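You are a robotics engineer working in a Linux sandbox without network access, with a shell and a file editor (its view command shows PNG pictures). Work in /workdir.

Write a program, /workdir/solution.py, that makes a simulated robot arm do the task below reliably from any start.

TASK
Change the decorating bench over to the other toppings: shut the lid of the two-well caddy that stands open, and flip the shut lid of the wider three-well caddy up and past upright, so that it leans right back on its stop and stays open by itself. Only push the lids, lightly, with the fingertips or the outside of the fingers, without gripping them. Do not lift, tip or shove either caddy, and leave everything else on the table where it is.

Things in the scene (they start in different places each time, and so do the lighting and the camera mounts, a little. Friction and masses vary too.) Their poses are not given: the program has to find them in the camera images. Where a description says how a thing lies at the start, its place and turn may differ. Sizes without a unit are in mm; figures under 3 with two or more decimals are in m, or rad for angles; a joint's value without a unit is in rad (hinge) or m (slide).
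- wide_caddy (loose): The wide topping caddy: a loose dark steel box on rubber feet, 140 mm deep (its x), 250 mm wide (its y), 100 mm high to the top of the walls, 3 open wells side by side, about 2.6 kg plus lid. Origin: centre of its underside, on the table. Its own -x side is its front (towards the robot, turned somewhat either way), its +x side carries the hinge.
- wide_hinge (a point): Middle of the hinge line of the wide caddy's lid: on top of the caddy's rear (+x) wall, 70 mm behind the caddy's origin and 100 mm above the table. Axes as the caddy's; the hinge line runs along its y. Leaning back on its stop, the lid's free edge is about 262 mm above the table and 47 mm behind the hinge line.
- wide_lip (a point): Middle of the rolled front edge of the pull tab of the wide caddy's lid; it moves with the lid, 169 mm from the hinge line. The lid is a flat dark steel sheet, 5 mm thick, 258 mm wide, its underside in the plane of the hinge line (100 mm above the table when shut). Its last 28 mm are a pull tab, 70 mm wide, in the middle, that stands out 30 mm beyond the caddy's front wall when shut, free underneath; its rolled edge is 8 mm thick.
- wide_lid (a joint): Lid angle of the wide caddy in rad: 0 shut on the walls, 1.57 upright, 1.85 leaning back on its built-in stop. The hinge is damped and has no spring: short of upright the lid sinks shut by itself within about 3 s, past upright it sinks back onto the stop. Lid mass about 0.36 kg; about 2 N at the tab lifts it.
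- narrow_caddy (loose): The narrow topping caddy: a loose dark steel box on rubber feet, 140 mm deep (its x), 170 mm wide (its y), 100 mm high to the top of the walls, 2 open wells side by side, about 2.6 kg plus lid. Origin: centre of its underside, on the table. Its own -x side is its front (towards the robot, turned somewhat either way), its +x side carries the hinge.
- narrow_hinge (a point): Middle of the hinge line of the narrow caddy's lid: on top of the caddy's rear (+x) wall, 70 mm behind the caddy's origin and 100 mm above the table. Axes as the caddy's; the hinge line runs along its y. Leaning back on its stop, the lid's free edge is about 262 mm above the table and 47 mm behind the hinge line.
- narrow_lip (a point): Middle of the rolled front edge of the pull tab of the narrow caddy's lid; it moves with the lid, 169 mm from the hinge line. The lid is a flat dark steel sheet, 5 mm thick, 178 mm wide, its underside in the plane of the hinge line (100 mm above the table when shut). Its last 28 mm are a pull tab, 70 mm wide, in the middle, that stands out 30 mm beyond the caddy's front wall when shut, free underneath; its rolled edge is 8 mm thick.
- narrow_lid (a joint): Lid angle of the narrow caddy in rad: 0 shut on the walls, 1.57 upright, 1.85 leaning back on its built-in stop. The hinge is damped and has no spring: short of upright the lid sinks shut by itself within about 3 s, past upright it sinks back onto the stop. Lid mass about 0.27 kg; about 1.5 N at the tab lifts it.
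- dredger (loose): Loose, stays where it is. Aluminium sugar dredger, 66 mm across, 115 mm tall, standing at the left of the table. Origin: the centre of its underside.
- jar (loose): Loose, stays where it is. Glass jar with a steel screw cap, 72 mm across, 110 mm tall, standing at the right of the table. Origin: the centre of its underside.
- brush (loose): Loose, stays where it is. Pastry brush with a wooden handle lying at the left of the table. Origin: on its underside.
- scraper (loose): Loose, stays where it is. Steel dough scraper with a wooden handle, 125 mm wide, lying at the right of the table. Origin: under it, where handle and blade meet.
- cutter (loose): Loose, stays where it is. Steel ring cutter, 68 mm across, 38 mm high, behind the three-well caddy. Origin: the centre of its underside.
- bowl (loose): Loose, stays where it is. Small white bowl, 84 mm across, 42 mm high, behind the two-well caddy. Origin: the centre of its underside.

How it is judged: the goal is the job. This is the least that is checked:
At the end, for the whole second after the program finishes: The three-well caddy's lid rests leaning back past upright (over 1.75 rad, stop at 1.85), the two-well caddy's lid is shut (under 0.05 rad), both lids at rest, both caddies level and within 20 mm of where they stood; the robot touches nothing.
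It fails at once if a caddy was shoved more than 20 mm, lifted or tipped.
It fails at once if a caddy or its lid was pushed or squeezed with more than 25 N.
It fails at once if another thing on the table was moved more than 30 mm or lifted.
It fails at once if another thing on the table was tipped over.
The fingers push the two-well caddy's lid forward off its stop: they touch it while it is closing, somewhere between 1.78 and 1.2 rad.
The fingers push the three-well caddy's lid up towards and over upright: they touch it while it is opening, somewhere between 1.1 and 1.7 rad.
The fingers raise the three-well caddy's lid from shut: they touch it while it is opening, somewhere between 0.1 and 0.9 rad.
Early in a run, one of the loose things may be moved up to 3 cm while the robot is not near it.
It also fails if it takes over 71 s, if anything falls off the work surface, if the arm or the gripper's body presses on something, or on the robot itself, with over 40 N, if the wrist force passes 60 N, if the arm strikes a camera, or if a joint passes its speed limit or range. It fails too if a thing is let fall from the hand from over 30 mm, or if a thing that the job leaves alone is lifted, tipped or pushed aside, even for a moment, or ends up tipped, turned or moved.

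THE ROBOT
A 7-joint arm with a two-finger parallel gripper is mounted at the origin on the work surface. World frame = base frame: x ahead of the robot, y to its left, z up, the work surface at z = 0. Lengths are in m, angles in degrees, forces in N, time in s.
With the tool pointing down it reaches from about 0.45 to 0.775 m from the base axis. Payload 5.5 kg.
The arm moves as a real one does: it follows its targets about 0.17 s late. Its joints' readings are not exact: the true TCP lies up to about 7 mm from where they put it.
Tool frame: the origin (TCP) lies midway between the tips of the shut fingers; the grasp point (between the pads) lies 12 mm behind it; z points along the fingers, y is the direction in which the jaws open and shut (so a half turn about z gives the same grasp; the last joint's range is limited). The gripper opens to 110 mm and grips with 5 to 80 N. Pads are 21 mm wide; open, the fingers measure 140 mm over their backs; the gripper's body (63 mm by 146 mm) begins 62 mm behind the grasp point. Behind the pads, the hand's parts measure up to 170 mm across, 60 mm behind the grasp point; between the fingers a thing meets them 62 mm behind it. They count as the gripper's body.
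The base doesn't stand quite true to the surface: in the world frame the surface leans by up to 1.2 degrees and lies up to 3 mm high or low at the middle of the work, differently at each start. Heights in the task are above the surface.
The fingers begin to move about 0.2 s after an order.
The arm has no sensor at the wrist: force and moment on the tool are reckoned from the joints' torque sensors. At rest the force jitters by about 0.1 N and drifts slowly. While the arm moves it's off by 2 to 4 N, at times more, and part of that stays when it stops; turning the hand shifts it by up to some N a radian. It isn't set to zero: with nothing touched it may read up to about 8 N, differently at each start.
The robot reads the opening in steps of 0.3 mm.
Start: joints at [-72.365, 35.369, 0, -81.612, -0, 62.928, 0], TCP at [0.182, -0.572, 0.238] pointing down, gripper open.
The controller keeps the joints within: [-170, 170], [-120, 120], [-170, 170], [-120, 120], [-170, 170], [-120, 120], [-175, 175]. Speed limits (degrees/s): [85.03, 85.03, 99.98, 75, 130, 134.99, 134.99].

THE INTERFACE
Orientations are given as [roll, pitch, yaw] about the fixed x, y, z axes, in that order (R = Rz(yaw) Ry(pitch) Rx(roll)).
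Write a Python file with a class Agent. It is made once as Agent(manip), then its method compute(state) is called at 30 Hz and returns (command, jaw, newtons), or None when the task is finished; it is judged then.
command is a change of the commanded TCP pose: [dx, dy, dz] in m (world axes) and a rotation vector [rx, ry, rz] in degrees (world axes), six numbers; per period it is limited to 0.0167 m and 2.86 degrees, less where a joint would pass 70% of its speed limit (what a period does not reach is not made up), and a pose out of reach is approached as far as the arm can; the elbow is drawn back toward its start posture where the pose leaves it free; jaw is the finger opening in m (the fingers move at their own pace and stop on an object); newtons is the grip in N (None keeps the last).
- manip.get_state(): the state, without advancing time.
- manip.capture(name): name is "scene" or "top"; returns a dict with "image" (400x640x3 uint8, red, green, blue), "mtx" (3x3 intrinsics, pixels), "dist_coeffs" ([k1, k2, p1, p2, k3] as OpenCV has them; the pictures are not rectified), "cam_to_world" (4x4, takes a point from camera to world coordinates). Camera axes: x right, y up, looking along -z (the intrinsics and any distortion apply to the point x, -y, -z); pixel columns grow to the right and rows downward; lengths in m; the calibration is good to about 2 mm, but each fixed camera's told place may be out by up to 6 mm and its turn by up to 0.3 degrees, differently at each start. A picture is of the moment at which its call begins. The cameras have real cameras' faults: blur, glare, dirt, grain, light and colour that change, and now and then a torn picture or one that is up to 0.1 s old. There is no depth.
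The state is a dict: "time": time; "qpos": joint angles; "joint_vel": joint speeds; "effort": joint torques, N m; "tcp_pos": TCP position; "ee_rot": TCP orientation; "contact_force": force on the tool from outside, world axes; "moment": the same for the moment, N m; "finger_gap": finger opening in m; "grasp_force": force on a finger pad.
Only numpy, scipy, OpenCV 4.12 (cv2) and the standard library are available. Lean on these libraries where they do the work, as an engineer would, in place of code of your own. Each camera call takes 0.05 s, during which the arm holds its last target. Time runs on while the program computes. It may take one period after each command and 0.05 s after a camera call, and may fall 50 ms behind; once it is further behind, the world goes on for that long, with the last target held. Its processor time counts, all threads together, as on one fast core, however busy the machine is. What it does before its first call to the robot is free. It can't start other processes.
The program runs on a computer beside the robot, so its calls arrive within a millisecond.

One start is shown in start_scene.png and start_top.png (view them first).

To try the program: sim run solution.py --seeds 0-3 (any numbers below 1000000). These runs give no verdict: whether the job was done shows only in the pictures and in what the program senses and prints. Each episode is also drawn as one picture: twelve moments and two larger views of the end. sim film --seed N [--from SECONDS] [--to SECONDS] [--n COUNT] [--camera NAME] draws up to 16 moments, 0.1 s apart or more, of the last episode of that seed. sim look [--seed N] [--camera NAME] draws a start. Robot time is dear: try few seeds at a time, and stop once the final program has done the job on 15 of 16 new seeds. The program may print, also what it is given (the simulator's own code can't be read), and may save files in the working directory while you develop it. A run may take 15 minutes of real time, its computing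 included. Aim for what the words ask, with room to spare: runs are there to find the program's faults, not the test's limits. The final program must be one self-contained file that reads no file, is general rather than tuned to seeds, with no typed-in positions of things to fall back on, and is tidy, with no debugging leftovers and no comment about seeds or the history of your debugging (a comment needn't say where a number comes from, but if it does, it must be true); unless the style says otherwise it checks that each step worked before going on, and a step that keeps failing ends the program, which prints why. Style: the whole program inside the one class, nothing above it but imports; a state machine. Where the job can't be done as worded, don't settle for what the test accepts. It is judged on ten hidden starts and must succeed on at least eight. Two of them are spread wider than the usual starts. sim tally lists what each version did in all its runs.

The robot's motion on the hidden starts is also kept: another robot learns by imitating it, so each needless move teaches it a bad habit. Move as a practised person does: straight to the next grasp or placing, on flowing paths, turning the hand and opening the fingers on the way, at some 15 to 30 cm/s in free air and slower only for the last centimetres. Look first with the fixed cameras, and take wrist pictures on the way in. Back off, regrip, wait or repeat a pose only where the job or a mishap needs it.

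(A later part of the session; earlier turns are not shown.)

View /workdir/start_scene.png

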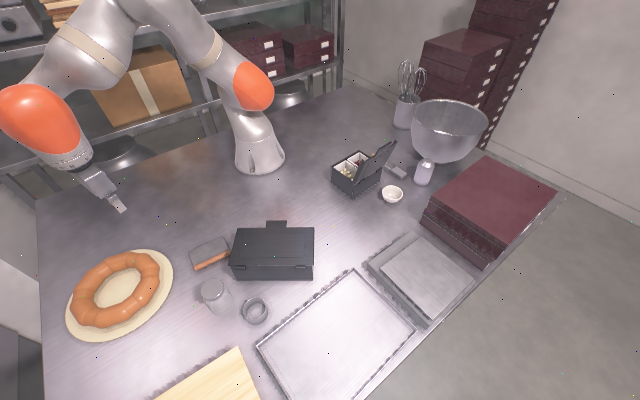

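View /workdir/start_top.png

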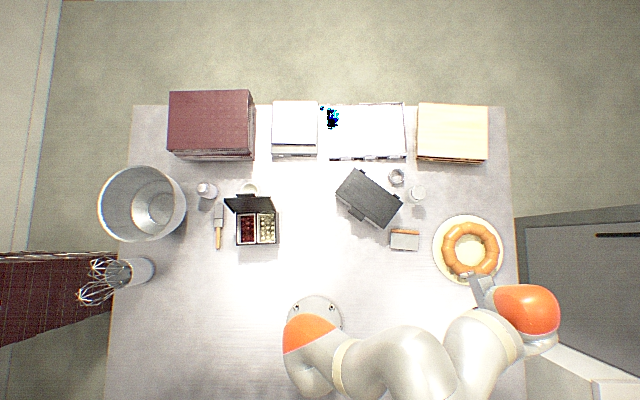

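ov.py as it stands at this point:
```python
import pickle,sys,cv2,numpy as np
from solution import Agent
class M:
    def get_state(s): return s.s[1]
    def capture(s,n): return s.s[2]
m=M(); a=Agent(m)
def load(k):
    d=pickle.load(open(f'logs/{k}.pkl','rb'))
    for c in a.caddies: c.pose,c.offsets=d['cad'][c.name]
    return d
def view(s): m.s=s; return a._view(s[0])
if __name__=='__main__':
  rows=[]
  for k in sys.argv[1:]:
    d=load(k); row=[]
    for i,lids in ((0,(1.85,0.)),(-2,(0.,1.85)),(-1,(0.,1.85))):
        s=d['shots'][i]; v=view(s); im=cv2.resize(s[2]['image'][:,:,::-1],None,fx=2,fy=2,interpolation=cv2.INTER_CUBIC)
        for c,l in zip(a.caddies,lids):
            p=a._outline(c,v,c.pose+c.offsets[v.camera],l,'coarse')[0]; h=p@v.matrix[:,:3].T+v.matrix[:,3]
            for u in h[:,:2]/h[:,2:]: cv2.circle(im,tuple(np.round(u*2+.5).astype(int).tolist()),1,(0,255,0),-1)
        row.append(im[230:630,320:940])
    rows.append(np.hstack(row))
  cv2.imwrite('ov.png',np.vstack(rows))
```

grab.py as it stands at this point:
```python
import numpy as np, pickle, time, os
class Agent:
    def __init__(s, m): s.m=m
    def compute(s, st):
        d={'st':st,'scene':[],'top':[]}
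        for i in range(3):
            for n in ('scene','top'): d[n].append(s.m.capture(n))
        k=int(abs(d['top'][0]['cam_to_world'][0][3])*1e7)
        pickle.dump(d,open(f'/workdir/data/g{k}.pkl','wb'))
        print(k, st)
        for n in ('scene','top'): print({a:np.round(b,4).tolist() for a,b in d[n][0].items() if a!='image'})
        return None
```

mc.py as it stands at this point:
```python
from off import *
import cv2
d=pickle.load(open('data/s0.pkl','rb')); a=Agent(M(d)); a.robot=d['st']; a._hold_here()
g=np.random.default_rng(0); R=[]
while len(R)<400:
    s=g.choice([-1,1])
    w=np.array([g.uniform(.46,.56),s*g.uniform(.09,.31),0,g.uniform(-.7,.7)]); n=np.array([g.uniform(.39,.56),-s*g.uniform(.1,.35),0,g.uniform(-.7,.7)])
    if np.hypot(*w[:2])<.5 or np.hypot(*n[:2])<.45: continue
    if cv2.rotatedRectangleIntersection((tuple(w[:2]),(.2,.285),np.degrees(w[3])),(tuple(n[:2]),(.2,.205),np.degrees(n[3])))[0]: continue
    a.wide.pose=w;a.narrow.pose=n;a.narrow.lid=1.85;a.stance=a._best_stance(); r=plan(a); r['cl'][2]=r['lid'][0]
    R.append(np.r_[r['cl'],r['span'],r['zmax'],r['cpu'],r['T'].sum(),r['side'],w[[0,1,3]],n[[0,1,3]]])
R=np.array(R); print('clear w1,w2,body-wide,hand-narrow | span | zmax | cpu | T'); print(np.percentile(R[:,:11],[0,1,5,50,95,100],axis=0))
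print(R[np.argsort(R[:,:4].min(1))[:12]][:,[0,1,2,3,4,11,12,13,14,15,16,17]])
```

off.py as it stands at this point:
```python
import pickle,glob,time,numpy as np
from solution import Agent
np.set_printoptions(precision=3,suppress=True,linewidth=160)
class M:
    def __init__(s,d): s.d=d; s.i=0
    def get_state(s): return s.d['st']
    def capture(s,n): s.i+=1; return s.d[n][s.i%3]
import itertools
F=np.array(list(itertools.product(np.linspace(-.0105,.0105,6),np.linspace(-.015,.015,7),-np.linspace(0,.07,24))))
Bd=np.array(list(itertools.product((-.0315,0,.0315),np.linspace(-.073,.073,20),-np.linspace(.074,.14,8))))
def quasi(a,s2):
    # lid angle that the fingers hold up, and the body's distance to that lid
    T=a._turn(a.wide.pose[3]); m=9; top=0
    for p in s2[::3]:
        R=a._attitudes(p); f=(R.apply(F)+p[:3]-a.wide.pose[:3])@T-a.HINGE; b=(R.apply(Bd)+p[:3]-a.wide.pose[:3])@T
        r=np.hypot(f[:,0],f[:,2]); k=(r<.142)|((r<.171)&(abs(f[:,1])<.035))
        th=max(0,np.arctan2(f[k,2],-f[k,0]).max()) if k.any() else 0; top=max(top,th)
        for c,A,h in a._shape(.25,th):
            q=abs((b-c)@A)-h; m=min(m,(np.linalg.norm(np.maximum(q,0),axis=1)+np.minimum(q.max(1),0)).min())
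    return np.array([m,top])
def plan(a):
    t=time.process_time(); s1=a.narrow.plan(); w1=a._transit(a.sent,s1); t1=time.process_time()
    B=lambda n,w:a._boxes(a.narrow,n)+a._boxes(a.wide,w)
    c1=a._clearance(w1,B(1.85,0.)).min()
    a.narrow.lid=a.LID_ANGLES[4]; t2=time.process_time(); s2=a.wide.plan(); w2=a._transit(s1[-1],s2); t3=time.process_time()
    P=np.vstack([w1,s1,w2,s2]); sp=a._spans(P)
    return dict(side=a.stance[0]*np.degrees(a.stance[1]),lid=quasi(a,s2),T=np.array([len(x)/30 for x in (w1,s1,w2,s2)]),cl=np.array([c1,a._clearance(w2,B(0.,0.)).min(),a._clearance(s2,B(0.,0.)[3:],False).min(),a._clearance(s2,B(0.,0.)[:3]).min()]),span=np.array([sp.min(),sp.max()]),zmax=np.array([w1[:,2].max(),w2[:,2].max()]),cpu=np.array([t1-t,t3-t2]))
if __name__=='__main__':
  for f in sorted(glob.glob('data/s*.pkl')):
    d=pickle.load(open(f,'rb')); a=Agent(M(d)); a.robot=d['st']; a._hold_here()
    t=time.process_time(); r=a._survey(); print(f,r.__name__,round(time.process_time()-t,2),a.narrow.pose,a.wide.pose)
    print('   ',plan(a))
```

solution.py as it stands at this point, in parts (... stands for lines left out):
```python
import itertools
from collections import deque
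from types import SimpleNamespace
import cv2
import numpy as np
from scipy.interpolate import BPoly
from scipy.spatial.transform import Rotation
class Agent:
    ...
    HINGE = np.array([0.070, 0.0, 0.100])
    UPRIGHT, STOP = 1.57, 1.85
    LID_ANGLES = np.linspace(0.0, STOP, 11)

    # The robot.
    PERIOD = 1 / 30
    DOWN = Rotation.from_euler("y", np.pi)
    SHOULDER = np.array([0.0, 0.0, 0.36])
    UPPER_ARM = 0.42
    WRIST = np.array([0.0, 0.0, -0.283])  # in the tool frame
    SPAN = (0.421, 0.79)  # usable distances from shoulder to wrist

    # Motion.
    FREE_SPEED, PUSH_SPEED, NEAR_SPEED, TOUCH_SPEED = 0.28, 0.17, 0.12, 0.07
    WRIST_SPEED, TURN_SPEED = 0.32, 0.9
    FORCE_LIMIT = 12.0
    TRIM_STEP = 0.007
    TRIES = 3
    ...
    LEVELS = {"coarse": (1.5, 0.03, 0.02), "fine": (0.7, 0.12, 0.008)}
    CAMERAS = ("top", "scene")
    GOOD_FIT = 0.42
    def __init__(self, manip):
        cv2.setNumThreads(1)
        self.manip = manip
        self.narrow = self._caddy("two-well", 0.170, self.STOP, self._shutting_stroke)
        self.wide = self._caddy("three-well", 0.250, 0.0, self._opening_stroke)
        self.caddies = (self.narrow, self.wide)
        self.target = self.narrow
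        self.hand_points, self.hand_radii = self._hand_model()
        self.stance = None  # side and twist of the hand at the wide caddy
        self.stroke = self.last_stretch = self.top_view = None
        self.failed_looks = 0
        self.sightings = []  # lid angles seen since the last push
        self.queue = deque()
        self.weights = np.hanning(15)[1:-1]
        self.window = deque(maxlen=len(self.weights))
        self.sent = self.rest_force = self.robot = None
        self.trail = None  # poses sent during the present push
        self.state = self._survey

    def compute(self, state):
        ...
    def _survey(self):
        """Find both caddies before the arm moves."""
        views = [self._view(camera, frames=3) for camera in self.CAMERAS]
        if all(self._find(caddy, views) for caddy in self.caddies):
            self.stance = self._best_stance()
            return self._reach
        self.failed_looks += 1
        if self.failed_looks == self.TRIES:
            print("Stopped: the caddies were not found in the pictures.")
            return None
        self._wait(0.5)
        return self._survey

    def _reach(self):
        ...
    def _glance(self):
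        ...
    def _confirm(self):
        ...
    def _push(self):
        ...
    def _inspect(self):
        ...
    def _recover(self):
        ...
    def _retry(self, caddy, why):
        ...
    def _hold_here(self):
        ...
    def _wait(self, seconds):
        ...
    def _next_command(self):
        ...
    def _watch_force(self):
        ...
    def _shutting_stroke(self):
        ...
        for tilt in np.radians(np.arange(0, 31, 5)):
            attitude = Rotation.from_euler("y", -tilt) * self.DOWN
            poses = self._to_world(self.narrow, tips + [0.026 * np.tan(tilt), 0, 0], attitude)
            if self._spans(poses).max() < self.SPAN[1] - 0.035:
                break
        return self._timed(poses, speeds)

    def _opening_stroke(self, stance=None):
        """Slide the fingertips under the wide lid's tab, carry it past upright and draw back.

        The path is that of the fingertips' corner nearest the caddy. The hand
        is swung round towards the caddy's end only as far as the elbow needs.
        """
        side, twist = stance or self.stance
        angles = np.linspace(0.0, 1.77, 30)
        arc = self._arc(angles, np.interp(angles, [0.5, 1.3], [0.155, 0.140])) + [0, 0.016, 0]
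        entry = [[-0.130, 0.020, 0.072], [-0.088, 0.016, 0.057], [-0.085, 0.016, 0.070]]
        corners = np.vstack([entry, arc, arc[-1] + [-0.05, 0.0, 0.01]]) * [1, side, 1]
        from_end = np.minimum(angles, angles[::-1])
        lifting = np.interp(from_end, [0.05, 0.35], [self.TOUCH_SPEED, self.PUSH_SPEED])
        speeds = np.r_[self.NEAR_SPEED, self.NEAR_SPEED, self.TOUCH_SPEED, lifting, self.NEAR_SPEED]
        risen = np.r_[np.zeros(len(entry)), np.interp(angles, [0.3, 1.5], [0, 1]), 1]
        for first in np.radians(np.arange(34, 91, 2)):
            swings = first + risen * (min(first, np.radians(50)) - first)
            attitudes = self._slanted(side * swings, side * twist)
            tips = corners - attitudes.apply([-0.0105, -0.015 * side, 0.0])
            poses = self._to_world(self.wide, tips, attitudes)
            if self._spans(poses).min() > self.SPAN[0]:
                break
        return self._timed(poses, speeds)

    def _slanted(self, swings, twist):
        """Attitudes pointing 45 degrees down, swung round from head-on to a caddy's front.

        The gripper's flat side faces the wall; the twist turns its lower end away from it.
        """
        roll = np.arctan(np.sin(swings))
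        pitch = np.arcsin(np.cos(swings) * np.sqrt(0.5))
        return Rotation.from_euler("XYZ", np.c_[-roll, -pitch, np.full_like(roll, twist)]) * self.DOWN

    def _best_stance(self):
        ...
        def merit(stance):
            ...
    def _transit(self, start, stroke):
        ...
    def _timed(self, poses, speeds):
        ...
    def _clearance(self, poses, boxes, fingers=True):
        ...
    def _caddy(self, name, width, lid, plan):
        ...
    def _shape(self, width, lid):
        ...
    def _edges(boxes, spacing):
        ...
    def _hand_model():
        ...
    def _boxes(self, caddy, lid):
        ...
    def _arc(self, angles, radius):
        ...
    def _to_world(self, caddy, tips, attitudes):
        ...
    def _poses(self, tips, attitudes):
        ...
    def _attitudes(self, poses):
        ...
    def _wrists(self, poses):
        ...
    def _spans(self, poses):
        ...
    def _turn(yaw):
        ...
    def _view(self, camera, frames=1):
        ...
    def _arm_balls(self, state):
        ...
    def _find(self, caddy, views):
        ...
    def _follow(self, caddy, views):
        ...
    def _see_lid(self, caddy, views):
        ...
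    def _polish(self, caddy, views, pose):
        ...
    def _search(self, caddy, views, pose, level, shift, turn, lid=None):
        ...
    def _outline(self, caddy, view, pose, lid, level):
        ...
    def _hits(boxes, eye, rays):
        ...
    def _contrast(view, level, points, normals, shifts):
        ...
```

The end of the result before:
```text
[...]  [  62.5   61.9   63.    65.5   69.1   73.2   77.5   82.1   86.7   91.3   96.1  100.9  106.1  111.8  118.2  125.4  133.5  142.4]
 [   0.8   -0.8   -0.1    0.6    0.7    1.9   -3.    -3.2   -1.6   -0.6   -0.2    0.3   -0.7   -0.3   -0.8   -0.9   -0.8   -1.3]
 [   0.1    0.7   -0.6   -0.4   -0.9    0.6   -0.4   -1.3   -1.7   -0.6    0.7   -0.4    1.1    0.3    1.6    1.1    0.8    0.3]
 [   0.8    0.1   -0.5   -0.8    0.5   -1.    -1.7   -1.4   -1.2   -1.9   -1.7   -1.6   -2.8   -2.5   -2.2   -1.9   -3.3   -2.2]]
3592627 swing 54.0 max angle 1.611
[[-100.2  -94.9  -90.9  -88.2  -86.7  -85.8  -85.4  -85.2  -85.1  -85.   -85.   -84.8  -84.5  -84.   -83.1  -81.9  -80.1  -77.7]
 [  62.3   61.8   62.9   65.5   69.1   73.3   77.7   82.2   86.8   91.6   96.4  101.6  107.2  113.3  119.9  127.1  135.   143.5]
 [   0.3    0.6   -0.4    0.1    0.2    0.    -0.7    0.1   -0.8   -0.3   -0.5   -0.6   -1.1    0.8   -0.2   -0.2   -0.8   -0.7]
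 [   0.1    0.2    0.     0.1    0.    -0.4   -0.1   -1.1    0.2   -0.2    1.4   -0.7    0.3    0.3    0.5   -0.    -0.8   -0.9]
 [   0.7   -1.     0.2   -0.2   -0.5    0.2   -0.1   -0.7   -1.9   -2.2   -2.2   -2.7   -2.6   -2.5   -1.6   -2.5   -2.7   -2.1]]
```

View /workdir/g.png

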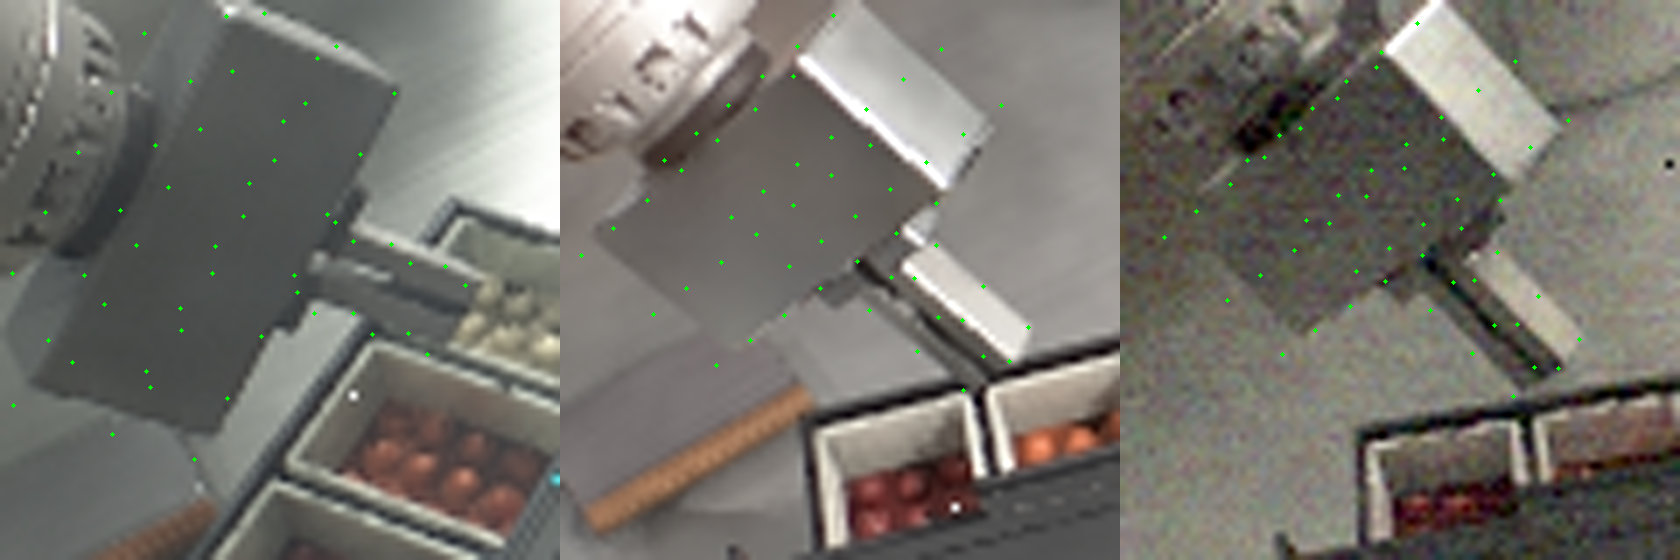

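```bash
cd /workdir; cat > edlib.py <<'E'
s=open('solution.py').read()
def rep(a,b):
    global s
    assert s.count(a)==1,a
    s=s.replace(a,b)
def blk(x,y,t):
    global s
    s=s[:s.index('    def '+x+'(')]+t+s[s.index('    def '+y+'('):]
def save(): open('solution.py','w').write(s)
E
cat > ed.py <<'E'
from edlib import *
blk('_opening_stroke','_slanted','''    def _opening_stroke(self, stance=None):
        """Slide the fingertips under the wide lid's tab, carry it past upright and draw back.

        The path is that of the fingertips' corner nearest the caddy. It is all
        the way in well below the tab and rises leaning slightly outwards, so
        that the sloping finger cannot wedge against the tab's edge. The hand
        is swung round towards the caddy's end only as far as the elbow needs.
        """
        side, twist = stance or self.stance
        angles = np.linspace(0.0, 1.77, 30)
        arc = self._arc(angles, np.interp(angles, [0.5, 1.3], [0.156, 0.138]))
        entry = [[-0.130, 0.0, 0.058], [-0.087, 0.0, 0.050], [-0.083, 0.0, 0.051]]
        corners = np.vstack([entry, arc, arc[-1] + [-0.05, 0.0, 0.01]]) + [0, 0.019 * side, 0]
        from_end = np.minimum(angles, angles[::-1])
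        lifting = np.interp(from_end, [0.05, 0.35], [self.TOUCH_SPEED, self.PUSH_SPEED])
        speeds = np.r_[[self.NEAR_SPEED] * 2, self.TOUCH_SPEED / 2, lifting, self.NEAR_SPEED]
        risen = np.r_[np.zeros(len(entry)), np.interp(angles, [0.3, 1.5], [0, 1]), 1]
        for first in np.radians(np.arange(34, 91, 2)):
            swings = first + risen * (min(first, np.radians(50)) - first)
            attitudes = self._slanted(side * swings, side * twist)
            tips = corners - attitudes.apply([-0.0105, -0.015 * side, 0.0])
            poses = self._to_world(self.wide, tips, attitudes)
            if self._spans(poses).min() > self.SPAN[0]:
                break
        return self._timed(poses, speeds)

''')
rep('''        return Rotation.from_euler("XYZ", np.c_[-roll, -pitch, np.full_like(roll, twist)]) * self.DOWN''','''        angles = np.c_[-roll, -pitch, np.full_like(roll, twist)]
        return Rotation.from_euler("XYZ", angles) * self.DOWN''')
rep('''        if all(self._find(caddy, views) for caddy in self.caddies):
            self.stance''','''        pairs = itertools.product(*(self._candidates(caddy, views) for caddy in self.caddies))
        apart = [(a, b) for a, b in pairs if np.linalg.norm(a.poses[0][:2] - b.poses[0][:2]) > 0.17]
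        if apart:
            best = max(apart, key=lambda pair: pair[0].score + pair[1].score)
            for caddy, candidate in zip(self.caddies, best):
                self._place(caddy, views, candidate.poses)
            self.first_views = views
            self.stance''')
rep('self.top_view = None','self.first_views = self.top_view = None')
blk('_find','_see_lid','''    def _candidates(self, caddy, views):
        """Search the bench for places where a caddy fits well, with its pose in each view."""
        cells = itertools.product((0.42, 0.60), np.linspace(-0.45, 0.45, 6), [0.0], [0.0])
        guesses = [self._search(caddy, views, np.array(cell), "coarse", (0.09, 19), (63, 15))
                   for cell in cells]
        for guess in sorted(guesses, key=lambda fit: -fit.score)[:4]:
            fits = [self._search(caddy, [view], guess.pose, "coarse", (0.015, 11), (6, 7))
                    for view in views]
            score = np.mean([fit.score for fit in fits])
            if score > self.GOOD_FIT:
                yield SimpleNamespace(score=score, poses=[fit.pose for fit in fits])

    def _place(self, caddy, views, rough_poses):
        """Fix a caddy's pose. The cameras' mounts and the table's height are each a few mm
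        out, so take the point nearest to both lines of sight and to the nominal height."""
        seen = [self._polish(caddy, [view], pose).pose for view, pose in zip(views, rough_poses)]
        rows, values = [[0.0, 0.0, 1.0]], [0.0]
        for view, pose in zip(views, seen):
            ray = pose[:3] + [0, 0, self.HINGE[2]] - view.eye
            across = np.eye(3) - np.outer(ray, ray) / (ray @ ray)
            rows.extend(across)
            values.extend(across @ pose[:3])
        caddy.pose = np.r_[np.linalg.lstsq(rows, values, rcond=None)[0], np.mean(seen, axis=0)[3]]
        caddy.offsets = {view.camera: pose - caddy.pose for view, pose in zip(views, seen)}

    def _follow(self, caddy, views):
        """Update a caddy's pose if the part of its outline that is in sight has faded since
        the first pictures, and it clearly fits better nearby. Returns whether it moved."""
        earlier = [SimpleNamespace(**{**vars(first), "arm": view.arm})
                   for first, view in zip(self.first_views, views)]
        then, now = (self._search(caddy, pictures, caddy.pose, "fine", (0.001, 3), (0, 1)).score
                     for pictures in (earlier, views))
        if now > then - 0.04:
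            return False
        near = self._search(caddy, views, caddy.pose, "coarse", (0.036, 25), (12, 9))
        best = self._polish(caddy, views, near.pose)
        moved = near.score > self.GOOD_FIT and best.score > now + 0.04
        if moved:
            caddy.pose = best.pose
        return moved

''')
save()
E
python3 ed.py; export OMP_NUM_THREADS=1
cat > t2.py <<'E'
from ov import *
np.set_printoptions(precision=1,suppress=True,linewidth=200)
g=np.random.default_rng(0)
for k in '3636665 3389092 3517455 3256069 3592627'.split():
    d=load(k); sh=d['shots']; V=[view(sh[1]),view(sh[4])]
    for c,l in zip(a.caddies,(1.85,0.)): c.offsets={}; c.lid=l; a._place(c,V,max(a._candidates(c,V),key=lambda x:x.score).poses)
    a.first_views=V
    print(k,[a._follow(c,[view(sh[i]),view(sh[i+1])]) for c,i in ((a.narrow,6),(a.wide,6),(a.wide,8))])
    a.stance=a._best_stance(); s=a._opening_stroke(); P=np.vstack([[s[0]]*13,s]); x=s[0].copy(); O=[]
    for i in range(len(s)):
        x=x+.36*(np.average(P[i:i+13],axis=0,weights=a.weights)-x); O.append(x)
    O=np.array(O); H=(O[:,:3]+a._attitudes(O).apply([-.0105,-.015*a.stance[0],0])-a.wide.pose[:3])@a._turn(a.wide.pose[3])
    print(' lowest body',a._clearance(O,[(np.array([0,0,-1+a.wide.pose[2]]),np.eye(3),np.ones(3))],False).min().round(3))
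print(1e3*H[16:50:2,[0,2]].T)
E
python3 t2.py
sed -i '/print/d' grab.py; sed -i 's#data/g{k}#data/sx{k}#' grab.py; sim run grab.py --seeds 20-35 | tail -1
cat > t3.py <<'E'
from off import *
import cv2
T=[]
for f in sorted(glob.glob('data/sx*.pkl')):
    d=pickle.load(open(f,'rb')); a=Agent(M(d)); a.robot=d['st']; a._hold_here()
    V=[a._view(c,3) for c in a.CAMERAS]; a.GOOD_FIT=.2; C=[list(a._candidates(c,V)) for c in a.caddies]; a.GOOD_FIT=Agent.GOOD_FIT; a._survey()
    for c,cs in zip(a.caddies,C):
        print(c.pose,round(max(x.score for x in cs),2),round(max([x.score for x in cs if np.linalg.norm(x.poses[0][:2]-c.pose[:2])>.03]+[0]),2),((c.offsets['top']-c.offsets['scene'])*[1e3,1e3,0,57]).astype(int)[[0,1,3]],end=' | ')
    im=cv2.resize(d['top'][0]['image'][:,:,::-1],None,fx=2,fy=2,interpolation=cv2.INTER_CUBIC); v=V[0]
    for c in a.caddies:
        p=a._outline(c,v,c.pose+c.offsets['top'],c.lid,'coarse')[0]; h=p@v.matrix[:,:3].T+v.matrix[:,3]
        for u in h[:,:2]/h[:,2:]: cv2.circle(im,tuple(np.round(u*2+.5).astype(int).tolist()),1,(0,255,0),-1)
    T.append(im[280:550,380:880]); r=plan(a); print(int(r['side']),r['cl'])
cv2.imwrite('ov.png',np.vstack([np.hstack(T[i:i+4]) for i in range(0,16,4)]))
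E
python3 t3.py
```

View /workdir/ov.png

```text
3636665 [False, False, False]
 lowest body 0.035
3389092 [False, False, False]
 lowest body 0.036
3517455 [False, False, False]
 lowest body 0.041
3256069 [False, False, False]
 lowest body 0.043
3592627 [False, False, False]
 lowest body 0.037
[[-101.8  -95.4  -90.3  -86.9  -85.   -84.2  -84.   -84.1  -84.3  -84.6  -84.8  -85.1  -85.4  -85.6  -85.7  -85.6  -85.3]
 [  52.8   51.9   51.8   52.7   55.    58.4   62.5   66.9   71.4   76.    80.7   85.3   90.    94.7   99.5  104.6  110.1]]
16 run
[0.529 0.206 0.003 0.388] 0.67 0.4 [13 -3 -4] | [ 0.47  -0.248  0.003 -0.292] 0.77 0.39 [12  3 -1] | -14 [0.026 0.025 0.018 0.349]
[ 0.451 -0.14   0.    -0.196] 0.74 0.42 [-1 -6  0] | [0.416 0.305 0.002 0.271] 0.67 0.41 [ 3 -6  0] | 14 [0.028 0.028 0.026 0.326]
[ 0.497 -0.195 -0.002 -0.502] 0.78 0 [-9  0  0] | [ 0.503  0.248 -0.003 -0.153] 0.78 0.39 [-11   2   0] | 14 [0.029 0.034 0.021 0.357]
[ 0.424  0.257 -0.002 -0.188] 0.65 0.41 [-3  9  5] | [ 0.482 -0.208 -0.002 -0.393] 0.81 0.38 [-6  8  0] | 14 [0.029 0.03  0.002 0.089]
[0.468 0.193 0.001 0.458] 0.72 0.34 [ 0 -4 -4] | [ 0.504 -0.079  0.002  0.24 ] 0.71 0.36 [ 4 -5  0] | -14 [0.026 0.03  0.025 0.197]
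[ 0.393  0.311 -0.     0.214] 0.72 0.37 [3 9 0] | [ 0.445 -0.267  0.    -0.07 ] 0.79 0.42 [6 9 0] | -14 [0.029 0.027 0.022 0.452]
[0.439 0.104 0.002 0.044] 0.67 0.38 [  1 -11   2] | [ 0.471 -0.223  0.002 -0.188] 0.78 0.38 [ 5 -5  0] | -14 [0.029 0.025 0.021 0.219]
[ 0.465 -0.221  0.001 -0.201] 0.76 0.48 [ 0 -7  0] | [ 0.504  0.183 -0.003  0.209] 0.69 0 [-10   4   0] | 14 [0.028 0.025 0.014 0.29 ]
[ 0.512 -0.228  0.001  0.812] 0.74 0.42 [ 2 -3 -3] | [ 0.45   0.268 -0.     0.153] 0.78 0.43 [-1  0  0] | 14 [0.028 0.025 0.025 0.4  ]
[ 0.406 -0.277  0.     0.048] 0.78 0.43 [-3 -7  0] | [ 0.488  0.208  0.    -0.218] 0.74 0.35 [ 0 -3  0] | 14 [0.028 0.033 0.021 0.414]
[ 0.49  -0.291 -0.001 -0.231] 0.68 0.37 [-2  0  0] | [ 0.487  0.208 -0.002  0.004] 0.71 0.38 [-6  4  0] | 14 [0.028 0.027 0.024 0.397]
[ 0.435  0.121 -0.     0.026] 0.68 0.43 [1 3 0] | [ 0.483 -0.162 -0.001  0.362] 0.77 0.35 [0 6 0] | -14 [0.029 0.034 0.021 0.221]
[ 0.429 -0.165 -0.001  0.353] 0.66 0.31 [-5 -1  0] | [ 0.496  0.217 -0.004  0.127] 0.61 0.34 [-12  10   0] | 14 [0.027 0.025 0.026 0.276]
[ 0.43   0.309 -0.003 -0.17 ] 0.63 0.41 [-10   5  -1] | [ 0.499 -0.145 -0.002  0.153] 0.78 0.47 [-8 -1  0] | -14 [0.029 0.026 0.023 0.381]
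[0.502 0.168 0.    0.148] 0.76 0 [-2 -4  3] | [ 0.473 -0.279  0.001 -0.637] 0.72 0.4 [ 3 -2  1] | 14 [0.029 0.029 0.014 0.067]
[ 0.49  -0.244  0.003 -0.759] 0.63 0.33 [13 -1  1] | [ 0.525  0.29   0.001 -0.41 ] 0.54 0.38 [9 4 0] | 14 [0.029 0.033 0.021 0.426]
```

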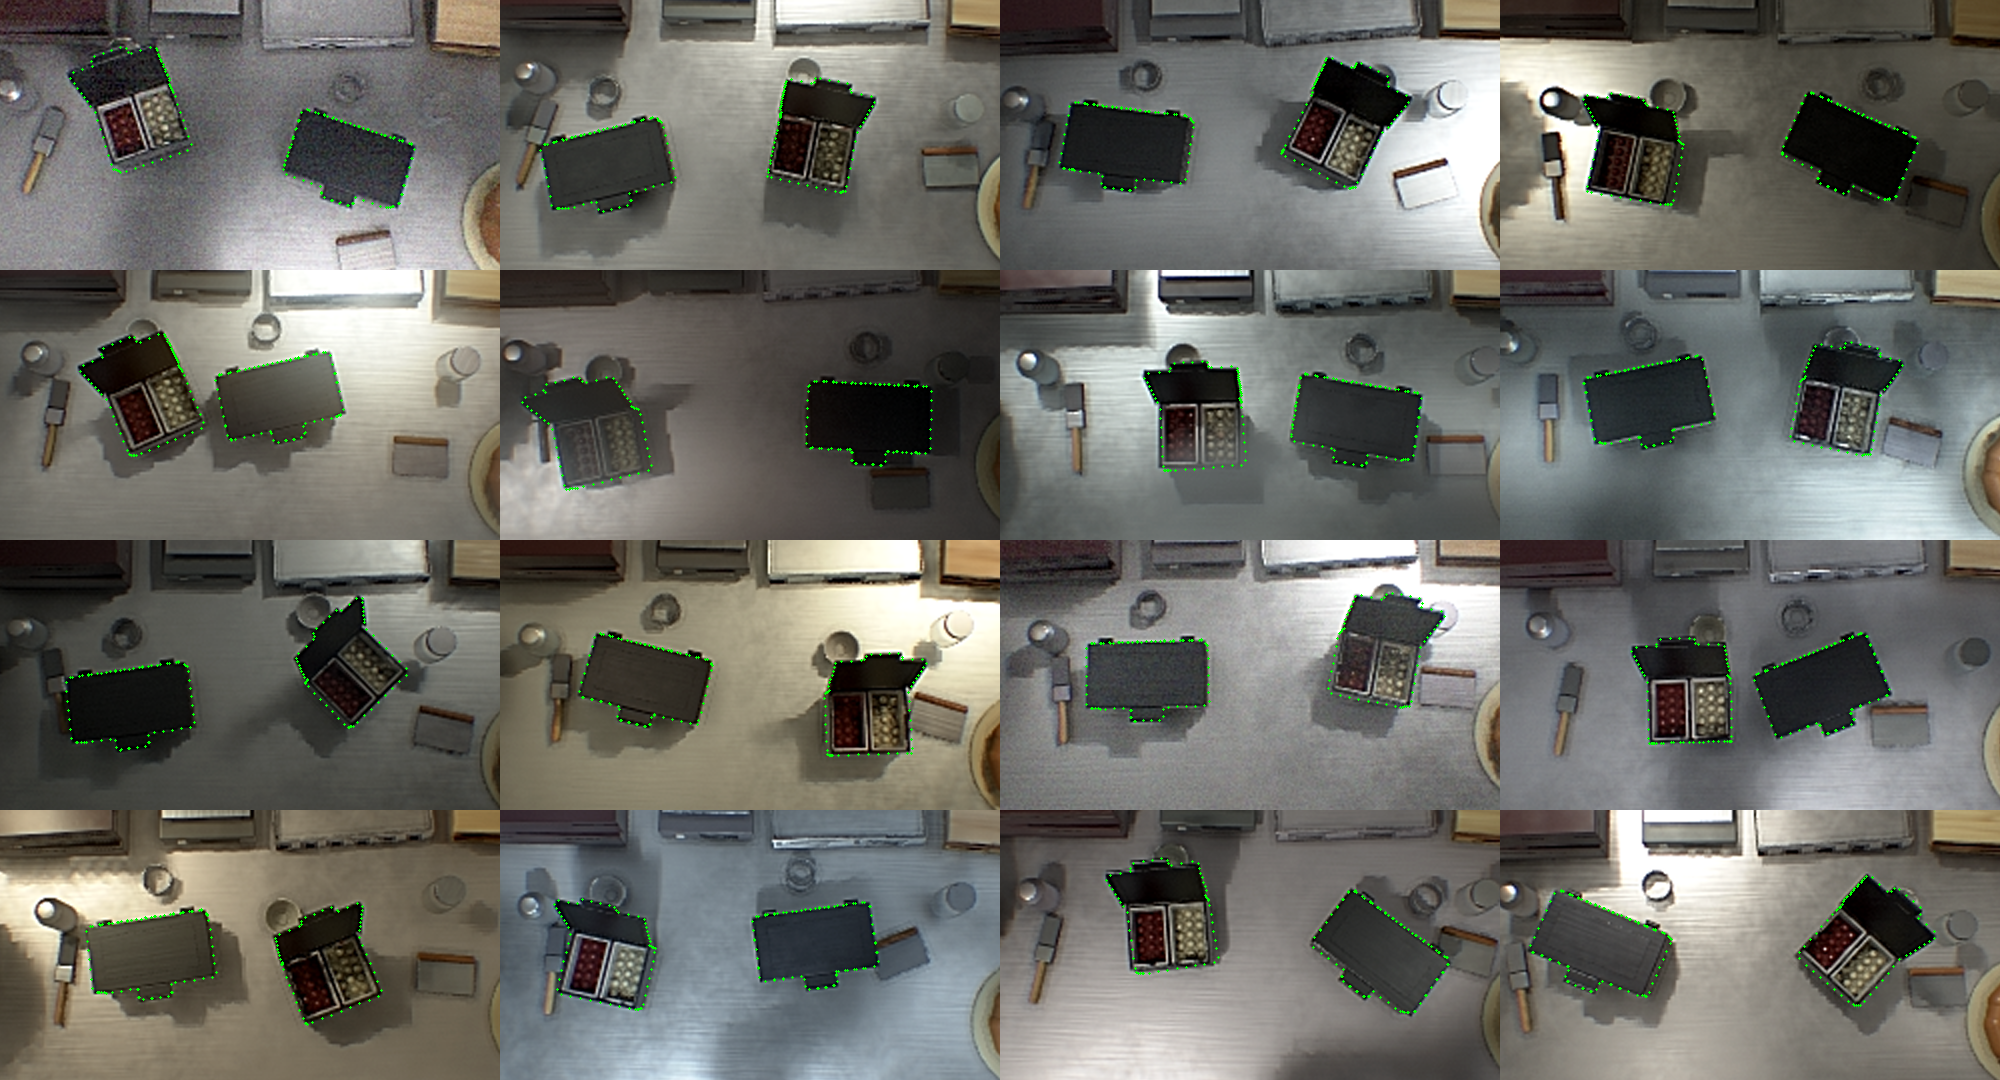

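```bash
cd /workdir; cat > ed.py <<'E'
from edlib import *
blk('_opening_stroke','_transit','''    def _opening_stroke(self, stance=None):
        """Slide the fingertips under the wide lid's tab, carry it past upright and draw back.

        The path is that of the fingertips' corner nearest the caddy. It is all
        the way in well below the tab and rises leaning slightly outwards, so
        that the sloping finger cannot wedge against the tab's edge. The hand
        is swung round towards the caddy's end only as far as the elbow needs;
        swung far, it keeps a little higher and further out to give its body room.
        """
        side, tilt, twist = stance or self.stance
        angles = np.linspace(0.0, 1.77, 30)
        from_end = np.minimum(angles, angles[::-1])
        lifting = np.interp(from_end, [0.05, 0.35], [self.TOUCH_SPEED, self.PUSH_SPEED])
        speeds = np.r_[[self.NEAR_SPEED] * 2, self.TOUCH_SPEED / 2, lifting, self.NEAR_SPEED]
        risen = np.r_[0, 0, 0, np.interp(angles, [0.3, 1.5], [0, 1]), 1]

        def path(swing):
            far = np.interp(np.degrees(swing), [64, 80], [0, 1])
            out, low = 0.003 * far, 0.070 - 0.016 / np.tan(tilt) + 0.006 * far
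            entry = [[-0.130, 0, low + 0.008], [-0.087 - out, 0, low], [-0.083 - out, 0, low]]
            arc = self._arc(angles, np.interp(angles, [0.5, 1.3], [0.156 + out, 0.138]))
            corners = np.vstack([entry, arc, arc[-1] + [-0.05, 0, 0.01]]) + [0, 0.019 * side, 0]
            swings = swing + risen * (min(swing, np.radians(50)) - swing)
            attitudes = self._slanted(side * swings, tilt, side * twist)
            tips = corners - attitudes.apply([-0.0105, -0.015 * side, 0.0])
            return self._to_world(self.wide, tips, attitudes)

        choices = np.radians(np.arange(34, 91))
        least = bisect(choices[:-1], self.SPAN[0], key=lambda swing: self._spans(path(swing)).min())
        return self._timed(path(choices[least]), speeds)

    def _slanted(self, swings, tilt, twist):
        """Attitudes tilted from the vertical and swung round from head-on to a caddy's front.

        The gripper's flat side faces the wall; the twist turns its lower end away from it.
        """
        roll = np.arctan(np.sin(swings) * np.tan(tilt))
        pitch = np.arcsin(np.cos(swings) * np.sin(tilt))
        angles = np.c_[-roll, -pitch, np.full_like(roll, twist)]
        return Rotation.from_euler("XYZ", angles) * self.DOWN

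    def _best_stance(self):
        """The side, tilt and twist that leave the hand room at the wide caddy; among those
        that do, the one with the flattest fingers, the least twist and the least travel."""
        towards = (self.narrow.pose - self.wide.pose)[:3] @ self._turn(self.wide.pose[3])[:, 1]
        flat_tools = [(self.wide.pose[:3], np.eye(3), np.array([1.0, 1.0, 0.028]))]

        def merit(stance):
            side, tilt, twist = stance
            poses = self._opening_stroke(stance)[:40:3]
            to_wide = self._clearance(poses, self._boxes(self.wide, 0.0), fingers=False).min()
            to_tools = self._clearance(poses, flat_tools, fingers=False).min()
            to_narrow = self._clearance(poses, self._boxes(self.narrow, 0.0)).min()
            unreached = max(self.SPAN[0] - self._spans(poses).min(), 0.0)
            room = min(to_wide, to_tools, 0.7 * to_narrow, 0.02) - unreached
            return room + 0.015 * tilt - 0.005 * abs(twist) + 0.002 * (side * towards > 0)

        tilts, twists = np.radians([35, 40, 45]), np.radians([-15, 0, 15, 30, 50, 70])
        return max(itertools.product((-1, 1), tilts, twists), key=merit)

''')
rep('import itertools\n','import itertools\nfrom bisect import bisect\n')
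rep('# side and twist of','# side, tilt and twist of')
rep('SPAN = (0.421','SPAN = (0.419')
save()
t=open('off.py').read().replace("a.stance[0]*np.degrees(a.stance[1])","round(np.degrees(a.stance[1]))*1000+round(np.degrees(a.stance[2]))%1000"); open('off.py','w').write(t)
E
python3 ed.py; export OMP_NUM_THREADS=1; python3 t3.py | cut -d'|' -f2,3; python3 t2.py; python3 off.py | grep data; python3 mc.py
```

```text
 [ 0.47  -0.248  0.003 -0.292] 0.77 0.39 [12  3 -1] | 40015 [0.026 0.026 0.016 0.346]
 [0.416 0.305 0.002 0.271] 0.67 0.41 [ 3 -6  0] | 40000 [0.028 0.026 0.022 0.324]
 [ 0.503  0.248 -0.003 -0.153] 0.78 0.39 [-11   2   0] | 45985 [0.029 0.029 0.02  0.359]
 [ 0.482 -0.208 -0.002 -0.393] 0.81 0.38 [-6  8  0] | 45015 [0.029 0.023 0.009 0.34 ]
 [ 0.504 -0.079  0.002  0.24 ] 0.71 0.36 [ 4 -5  0] | 40000 [0.026 0.028 0.021 0.198]
 [ 0.445 -0.267  0.    -0.07 ] 0.79 0.42 [6 9 0] | 45985 [0.029 0.025 0.02  0.461]
 [ 0.471 -0.223  0.002 -0.188] 0.78 0.38 [ 5 -5  0] | 40015 [0.029 0.028 0.018 0.216]
 [ 0.504  0.183 -0.003  0.209] 0.69 0 [-10   4   0] | 45015 [0.028 0.025 0.017 0.289]
 [ 0.45   0.268 -0.     0.153] 0.78 0.43 [-1  0  0] | 40000 [0.028 0.027 0.02  0.404]
 [ 0.488  0.208  0.    -0.218] 0.74 0.35 [ 0 -3  0] | 45985 [0.028 0.027 0.02  0.421]
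 [ 0.487  0.208 -0.002  0.004] 0.71 0.38 [-6  4  0] | 40000 [0.028 0.028 0.019 0.399]
 [ 0.483 -0.162 -0.001  0.362] 0.77 0.35 [0 6 0] | 45985 [0.029 0.029 0.02  0.226]
 [ 0.496  0.217 -0.004  0.127] 0.61 0.34 [-12  10   0] | 40000 [0.027 0.026 0.022 0.277]
 [ 0.499 -0.145 -0.002  0.153] 0.78 0.47 [-8 -1  0] | 45985 [0.029 0.027 0.02  0.384]
 [ 0.473 -0.279  0.001 -0.637] 0.72 0.4 [ 3 -2  1] | 45015 [0.029 0.028 0.017 0.071]
 [ 0.525  0.29   0.001 -0.41 ] 0.54 0.38 [9 4 0] | 45985 [0.029 0.027 0.02  0.434]
3636665 [False, False, False]
 lowest body 0.052
3389092 [False, False, False]
 lowest body 0.047
3517455 [False, False, False]
 lowest body 0.049
3256069 [False, False, False]
 lowest body 0.052
3592627 [False, False, False]
 lowest body 0.047
[[-101.8  -95.4  -90.3  -86.8  -85.   -84.2  -84.   -84.1  -84.3  -84.6  -84.8  -85.1  -85.4  -85.6  -85.7  -85.6  -85.3]
 [  53.7   52.7   52.4   53.2   55.3   58.6   62.6   67.    71.6   76.2   80.8   85.5   90.1   94.8   99.6  104.7  110.2]]
data/s0.pkl _reach 0.47 [ 0.464 -0.124  0.003  0.004] [ 0.517  0.133  0.004 -0.009]
data/s1.pkl _reach 0.47 [ 0.44   0.296 -0.001  0.305] [ 0.526 -0.264 -0.003  0.563]
data/s2.pkl _reach 0.47 [ 0.499 -0.16   0.002 -0.589] [ 0.489  0.261  0.001 -0.083]
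data/s3.pkl _reach 0.54 [0.402 0.262 0.001 0.127] [ 0.516 -0.264  0.    -0.284]
data/s4.pkl _reach 0.47 [ 0.454 -0.208  0.002 -0.428] [ 0.495  0.235  0.    -0.009]
data/s5.pkl _reach 0.49 [ 0.432  0.335  0.001 -0.454] [ 0.483 -0.201 -0.001 -0.367]
data/s6.pkl _reach 0.44 [0.529 0.19  0.    0.266] [ 0.518 -0.283  0.    -0.035]
data/s7.pkl _reach 0.44 [0.509 0.184 0.002 0.096] [ 0.536 -0.115  0.002 -0.41 ]
data/sx3260462.pkl _reach 0.44 [0.529 0.206 0.003 0.388] [ 0.47  -0.248  0.003 -0.292]
data/sx3349087.pkl _reach 0.43 [ 0.451 -0.14   0.    -0.196] [0.416 0.305 0.002 0.271]
data/sx3357062.pkl _reach 0.41 [ 0.497 -0.195 -0.002 -0.502] [ 0.503  0.248 -0.003 -0.153]
data/sx3465505.pkl _reach 0.42 [ 0.424  0.257 -0.002 -0.188] [ 0.482 -0.208 -0.002 -0.393]
data/sx3544856.pkl _reach 0.44 [0.468 0.193 0.001 0.458] [ 0.504 -0.079  0.002  0.24 ]
data/sx3546896.pkl _reach 0.42 [ 0.393  0.311 -0.     0.214] [ 0.445 -0.267  0.    -0.07 ]
data/sx3565491.pkl _reach 0.47 [0.439 0.104 0.002 0.044] [ 0.471 -0.223  0.002 -0.188]
data/sx3575751.pkl _reach 0.47 [ 0.465 -0.221  0.001 -0.201] [ 0.504  0.183 -0.003  0.209]
data/sx3581465.pkl _reach 0.49 [ 0.512 -0.228  0.001  0.812] [ 0.45   0.268 -0.     0.153]
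data/sx3583610.pkl _reach 0.51 [ 0.406 -0.277  0.     0.048] [ 0.488  0.208  0.    -0.218]
data/sx3696109.pkl _reach 0.53 [ 0.49  -0.291 -0.001 -0.231] [ 0.487  0.208 -0.002  0.004]
data/sx3720301.pkl _reach 0.48 [ 0.435  0.121 -0.     0.026] [ 0.483 -0.162 -0.001  0.362]
data/sx3761792.pkl _reach 0.47 [ 0.429 -0.165 -0.001  0.353] [ 0.496  0.217 -0.004  0.127]
data/sx3822913.pkl _reach 0.52 [ 0.43   0.309 -0.003 -0.17 ] [ 0.499 -0.145 -0.002  0.153]
data/sx3924017.pkl _reach 0.46 [0.502 0.168 0.    0.148] [ 0.473 -0.279  0.001 -0.637]
data/sx3970125.pkl _reach 0.49 [ 0.49  -0.244  0.003 -0.759] [ 0.525  0.29   0.001 -0.41 ]
clear w1,w2,body-wide,hand-narrow | span | zmax | cpu | T
[[ 0.023 -0.002  0.001  0.     0.419  0.621  0.244  0.234  0.001  0.003  8.5  ]
 [ 0.023  0.021  0.007  0.012  0.419  0.621  0.244  0.234  0.002  0.004  8.633]
 [ 0.025  0.023  0.009  0.046  0.419  0.627  0.245  0.234  0.002  0.01   8.898]
 [ 0.028  0.028  0.02   0.32   0.419  0.703  0.323  0.251  0.006  0.019 10.167]
 [ 0.029  0.034  0.02   0.489  0.491  0.757  0.343  0.255  0.009  0.026 11.835]
 [ 0.029  0.047  0.022  0.552  0.612  0.769  0.363  0.26   0.011  0.028 12.633]]
[[    0.029    -0.002     0.015     0.004     0.419 35030.        0.521    -0.16     -0.57      0.442     0.149     0.063]
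 [    0.028     0.        0.007     0.        0.419 40070.        0.504     0.136     0.548     0.424    -0.162    -0.191]
 [    0.028     0.025     0.001     0.017     0.419 40070.        0.478     0.155     0.505     0.475    -0.122     0.32 ]
 [    0.029     0.024     0.001     0.128     0.419 45030.        0.555     0.102     0.395     0.428    -0.184    -0.653]
 [    0.029     0.013     0.021     0.003     0.419 45070.        0.507    -0.114    -0.653     0.48      0.162     0.194]
 [    0.028     0.029     0.003     0.06      0.419 45030.        0.48      0.182     0.346     0.475    -0.19      0.545]
 [    0.029     0.028     0.003     0.058     0.419 45030.        0.462    -0.218    -0.432     0.556     0.127    -0.067]
 [    0.027     0.025     0.007     0.321     0.419 45015.        0.472     0.211     0.398     0.461    -0.221     0.344]
 [    0.029     0.023     0.007     0.418     0.419 45015.        0.466    -0.21     -0.389     0.509     0.304    -0.355]
 [    0.026     0.026     0.007     0.233     0.419 45015.        0.48     -0.191    -0.357     0.513     0.146     0.54 ]
 [    0.029     0.024     0.007     0.341     0.419 45015.        0.498    -0.146    -0.27      0.485     0.299    -0.082]
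 [    0.029     0.028     0.007     0.054     0.419 45015.        0.496    -0.139    -0.305     0.548     0.204    -0.16 ]]
```

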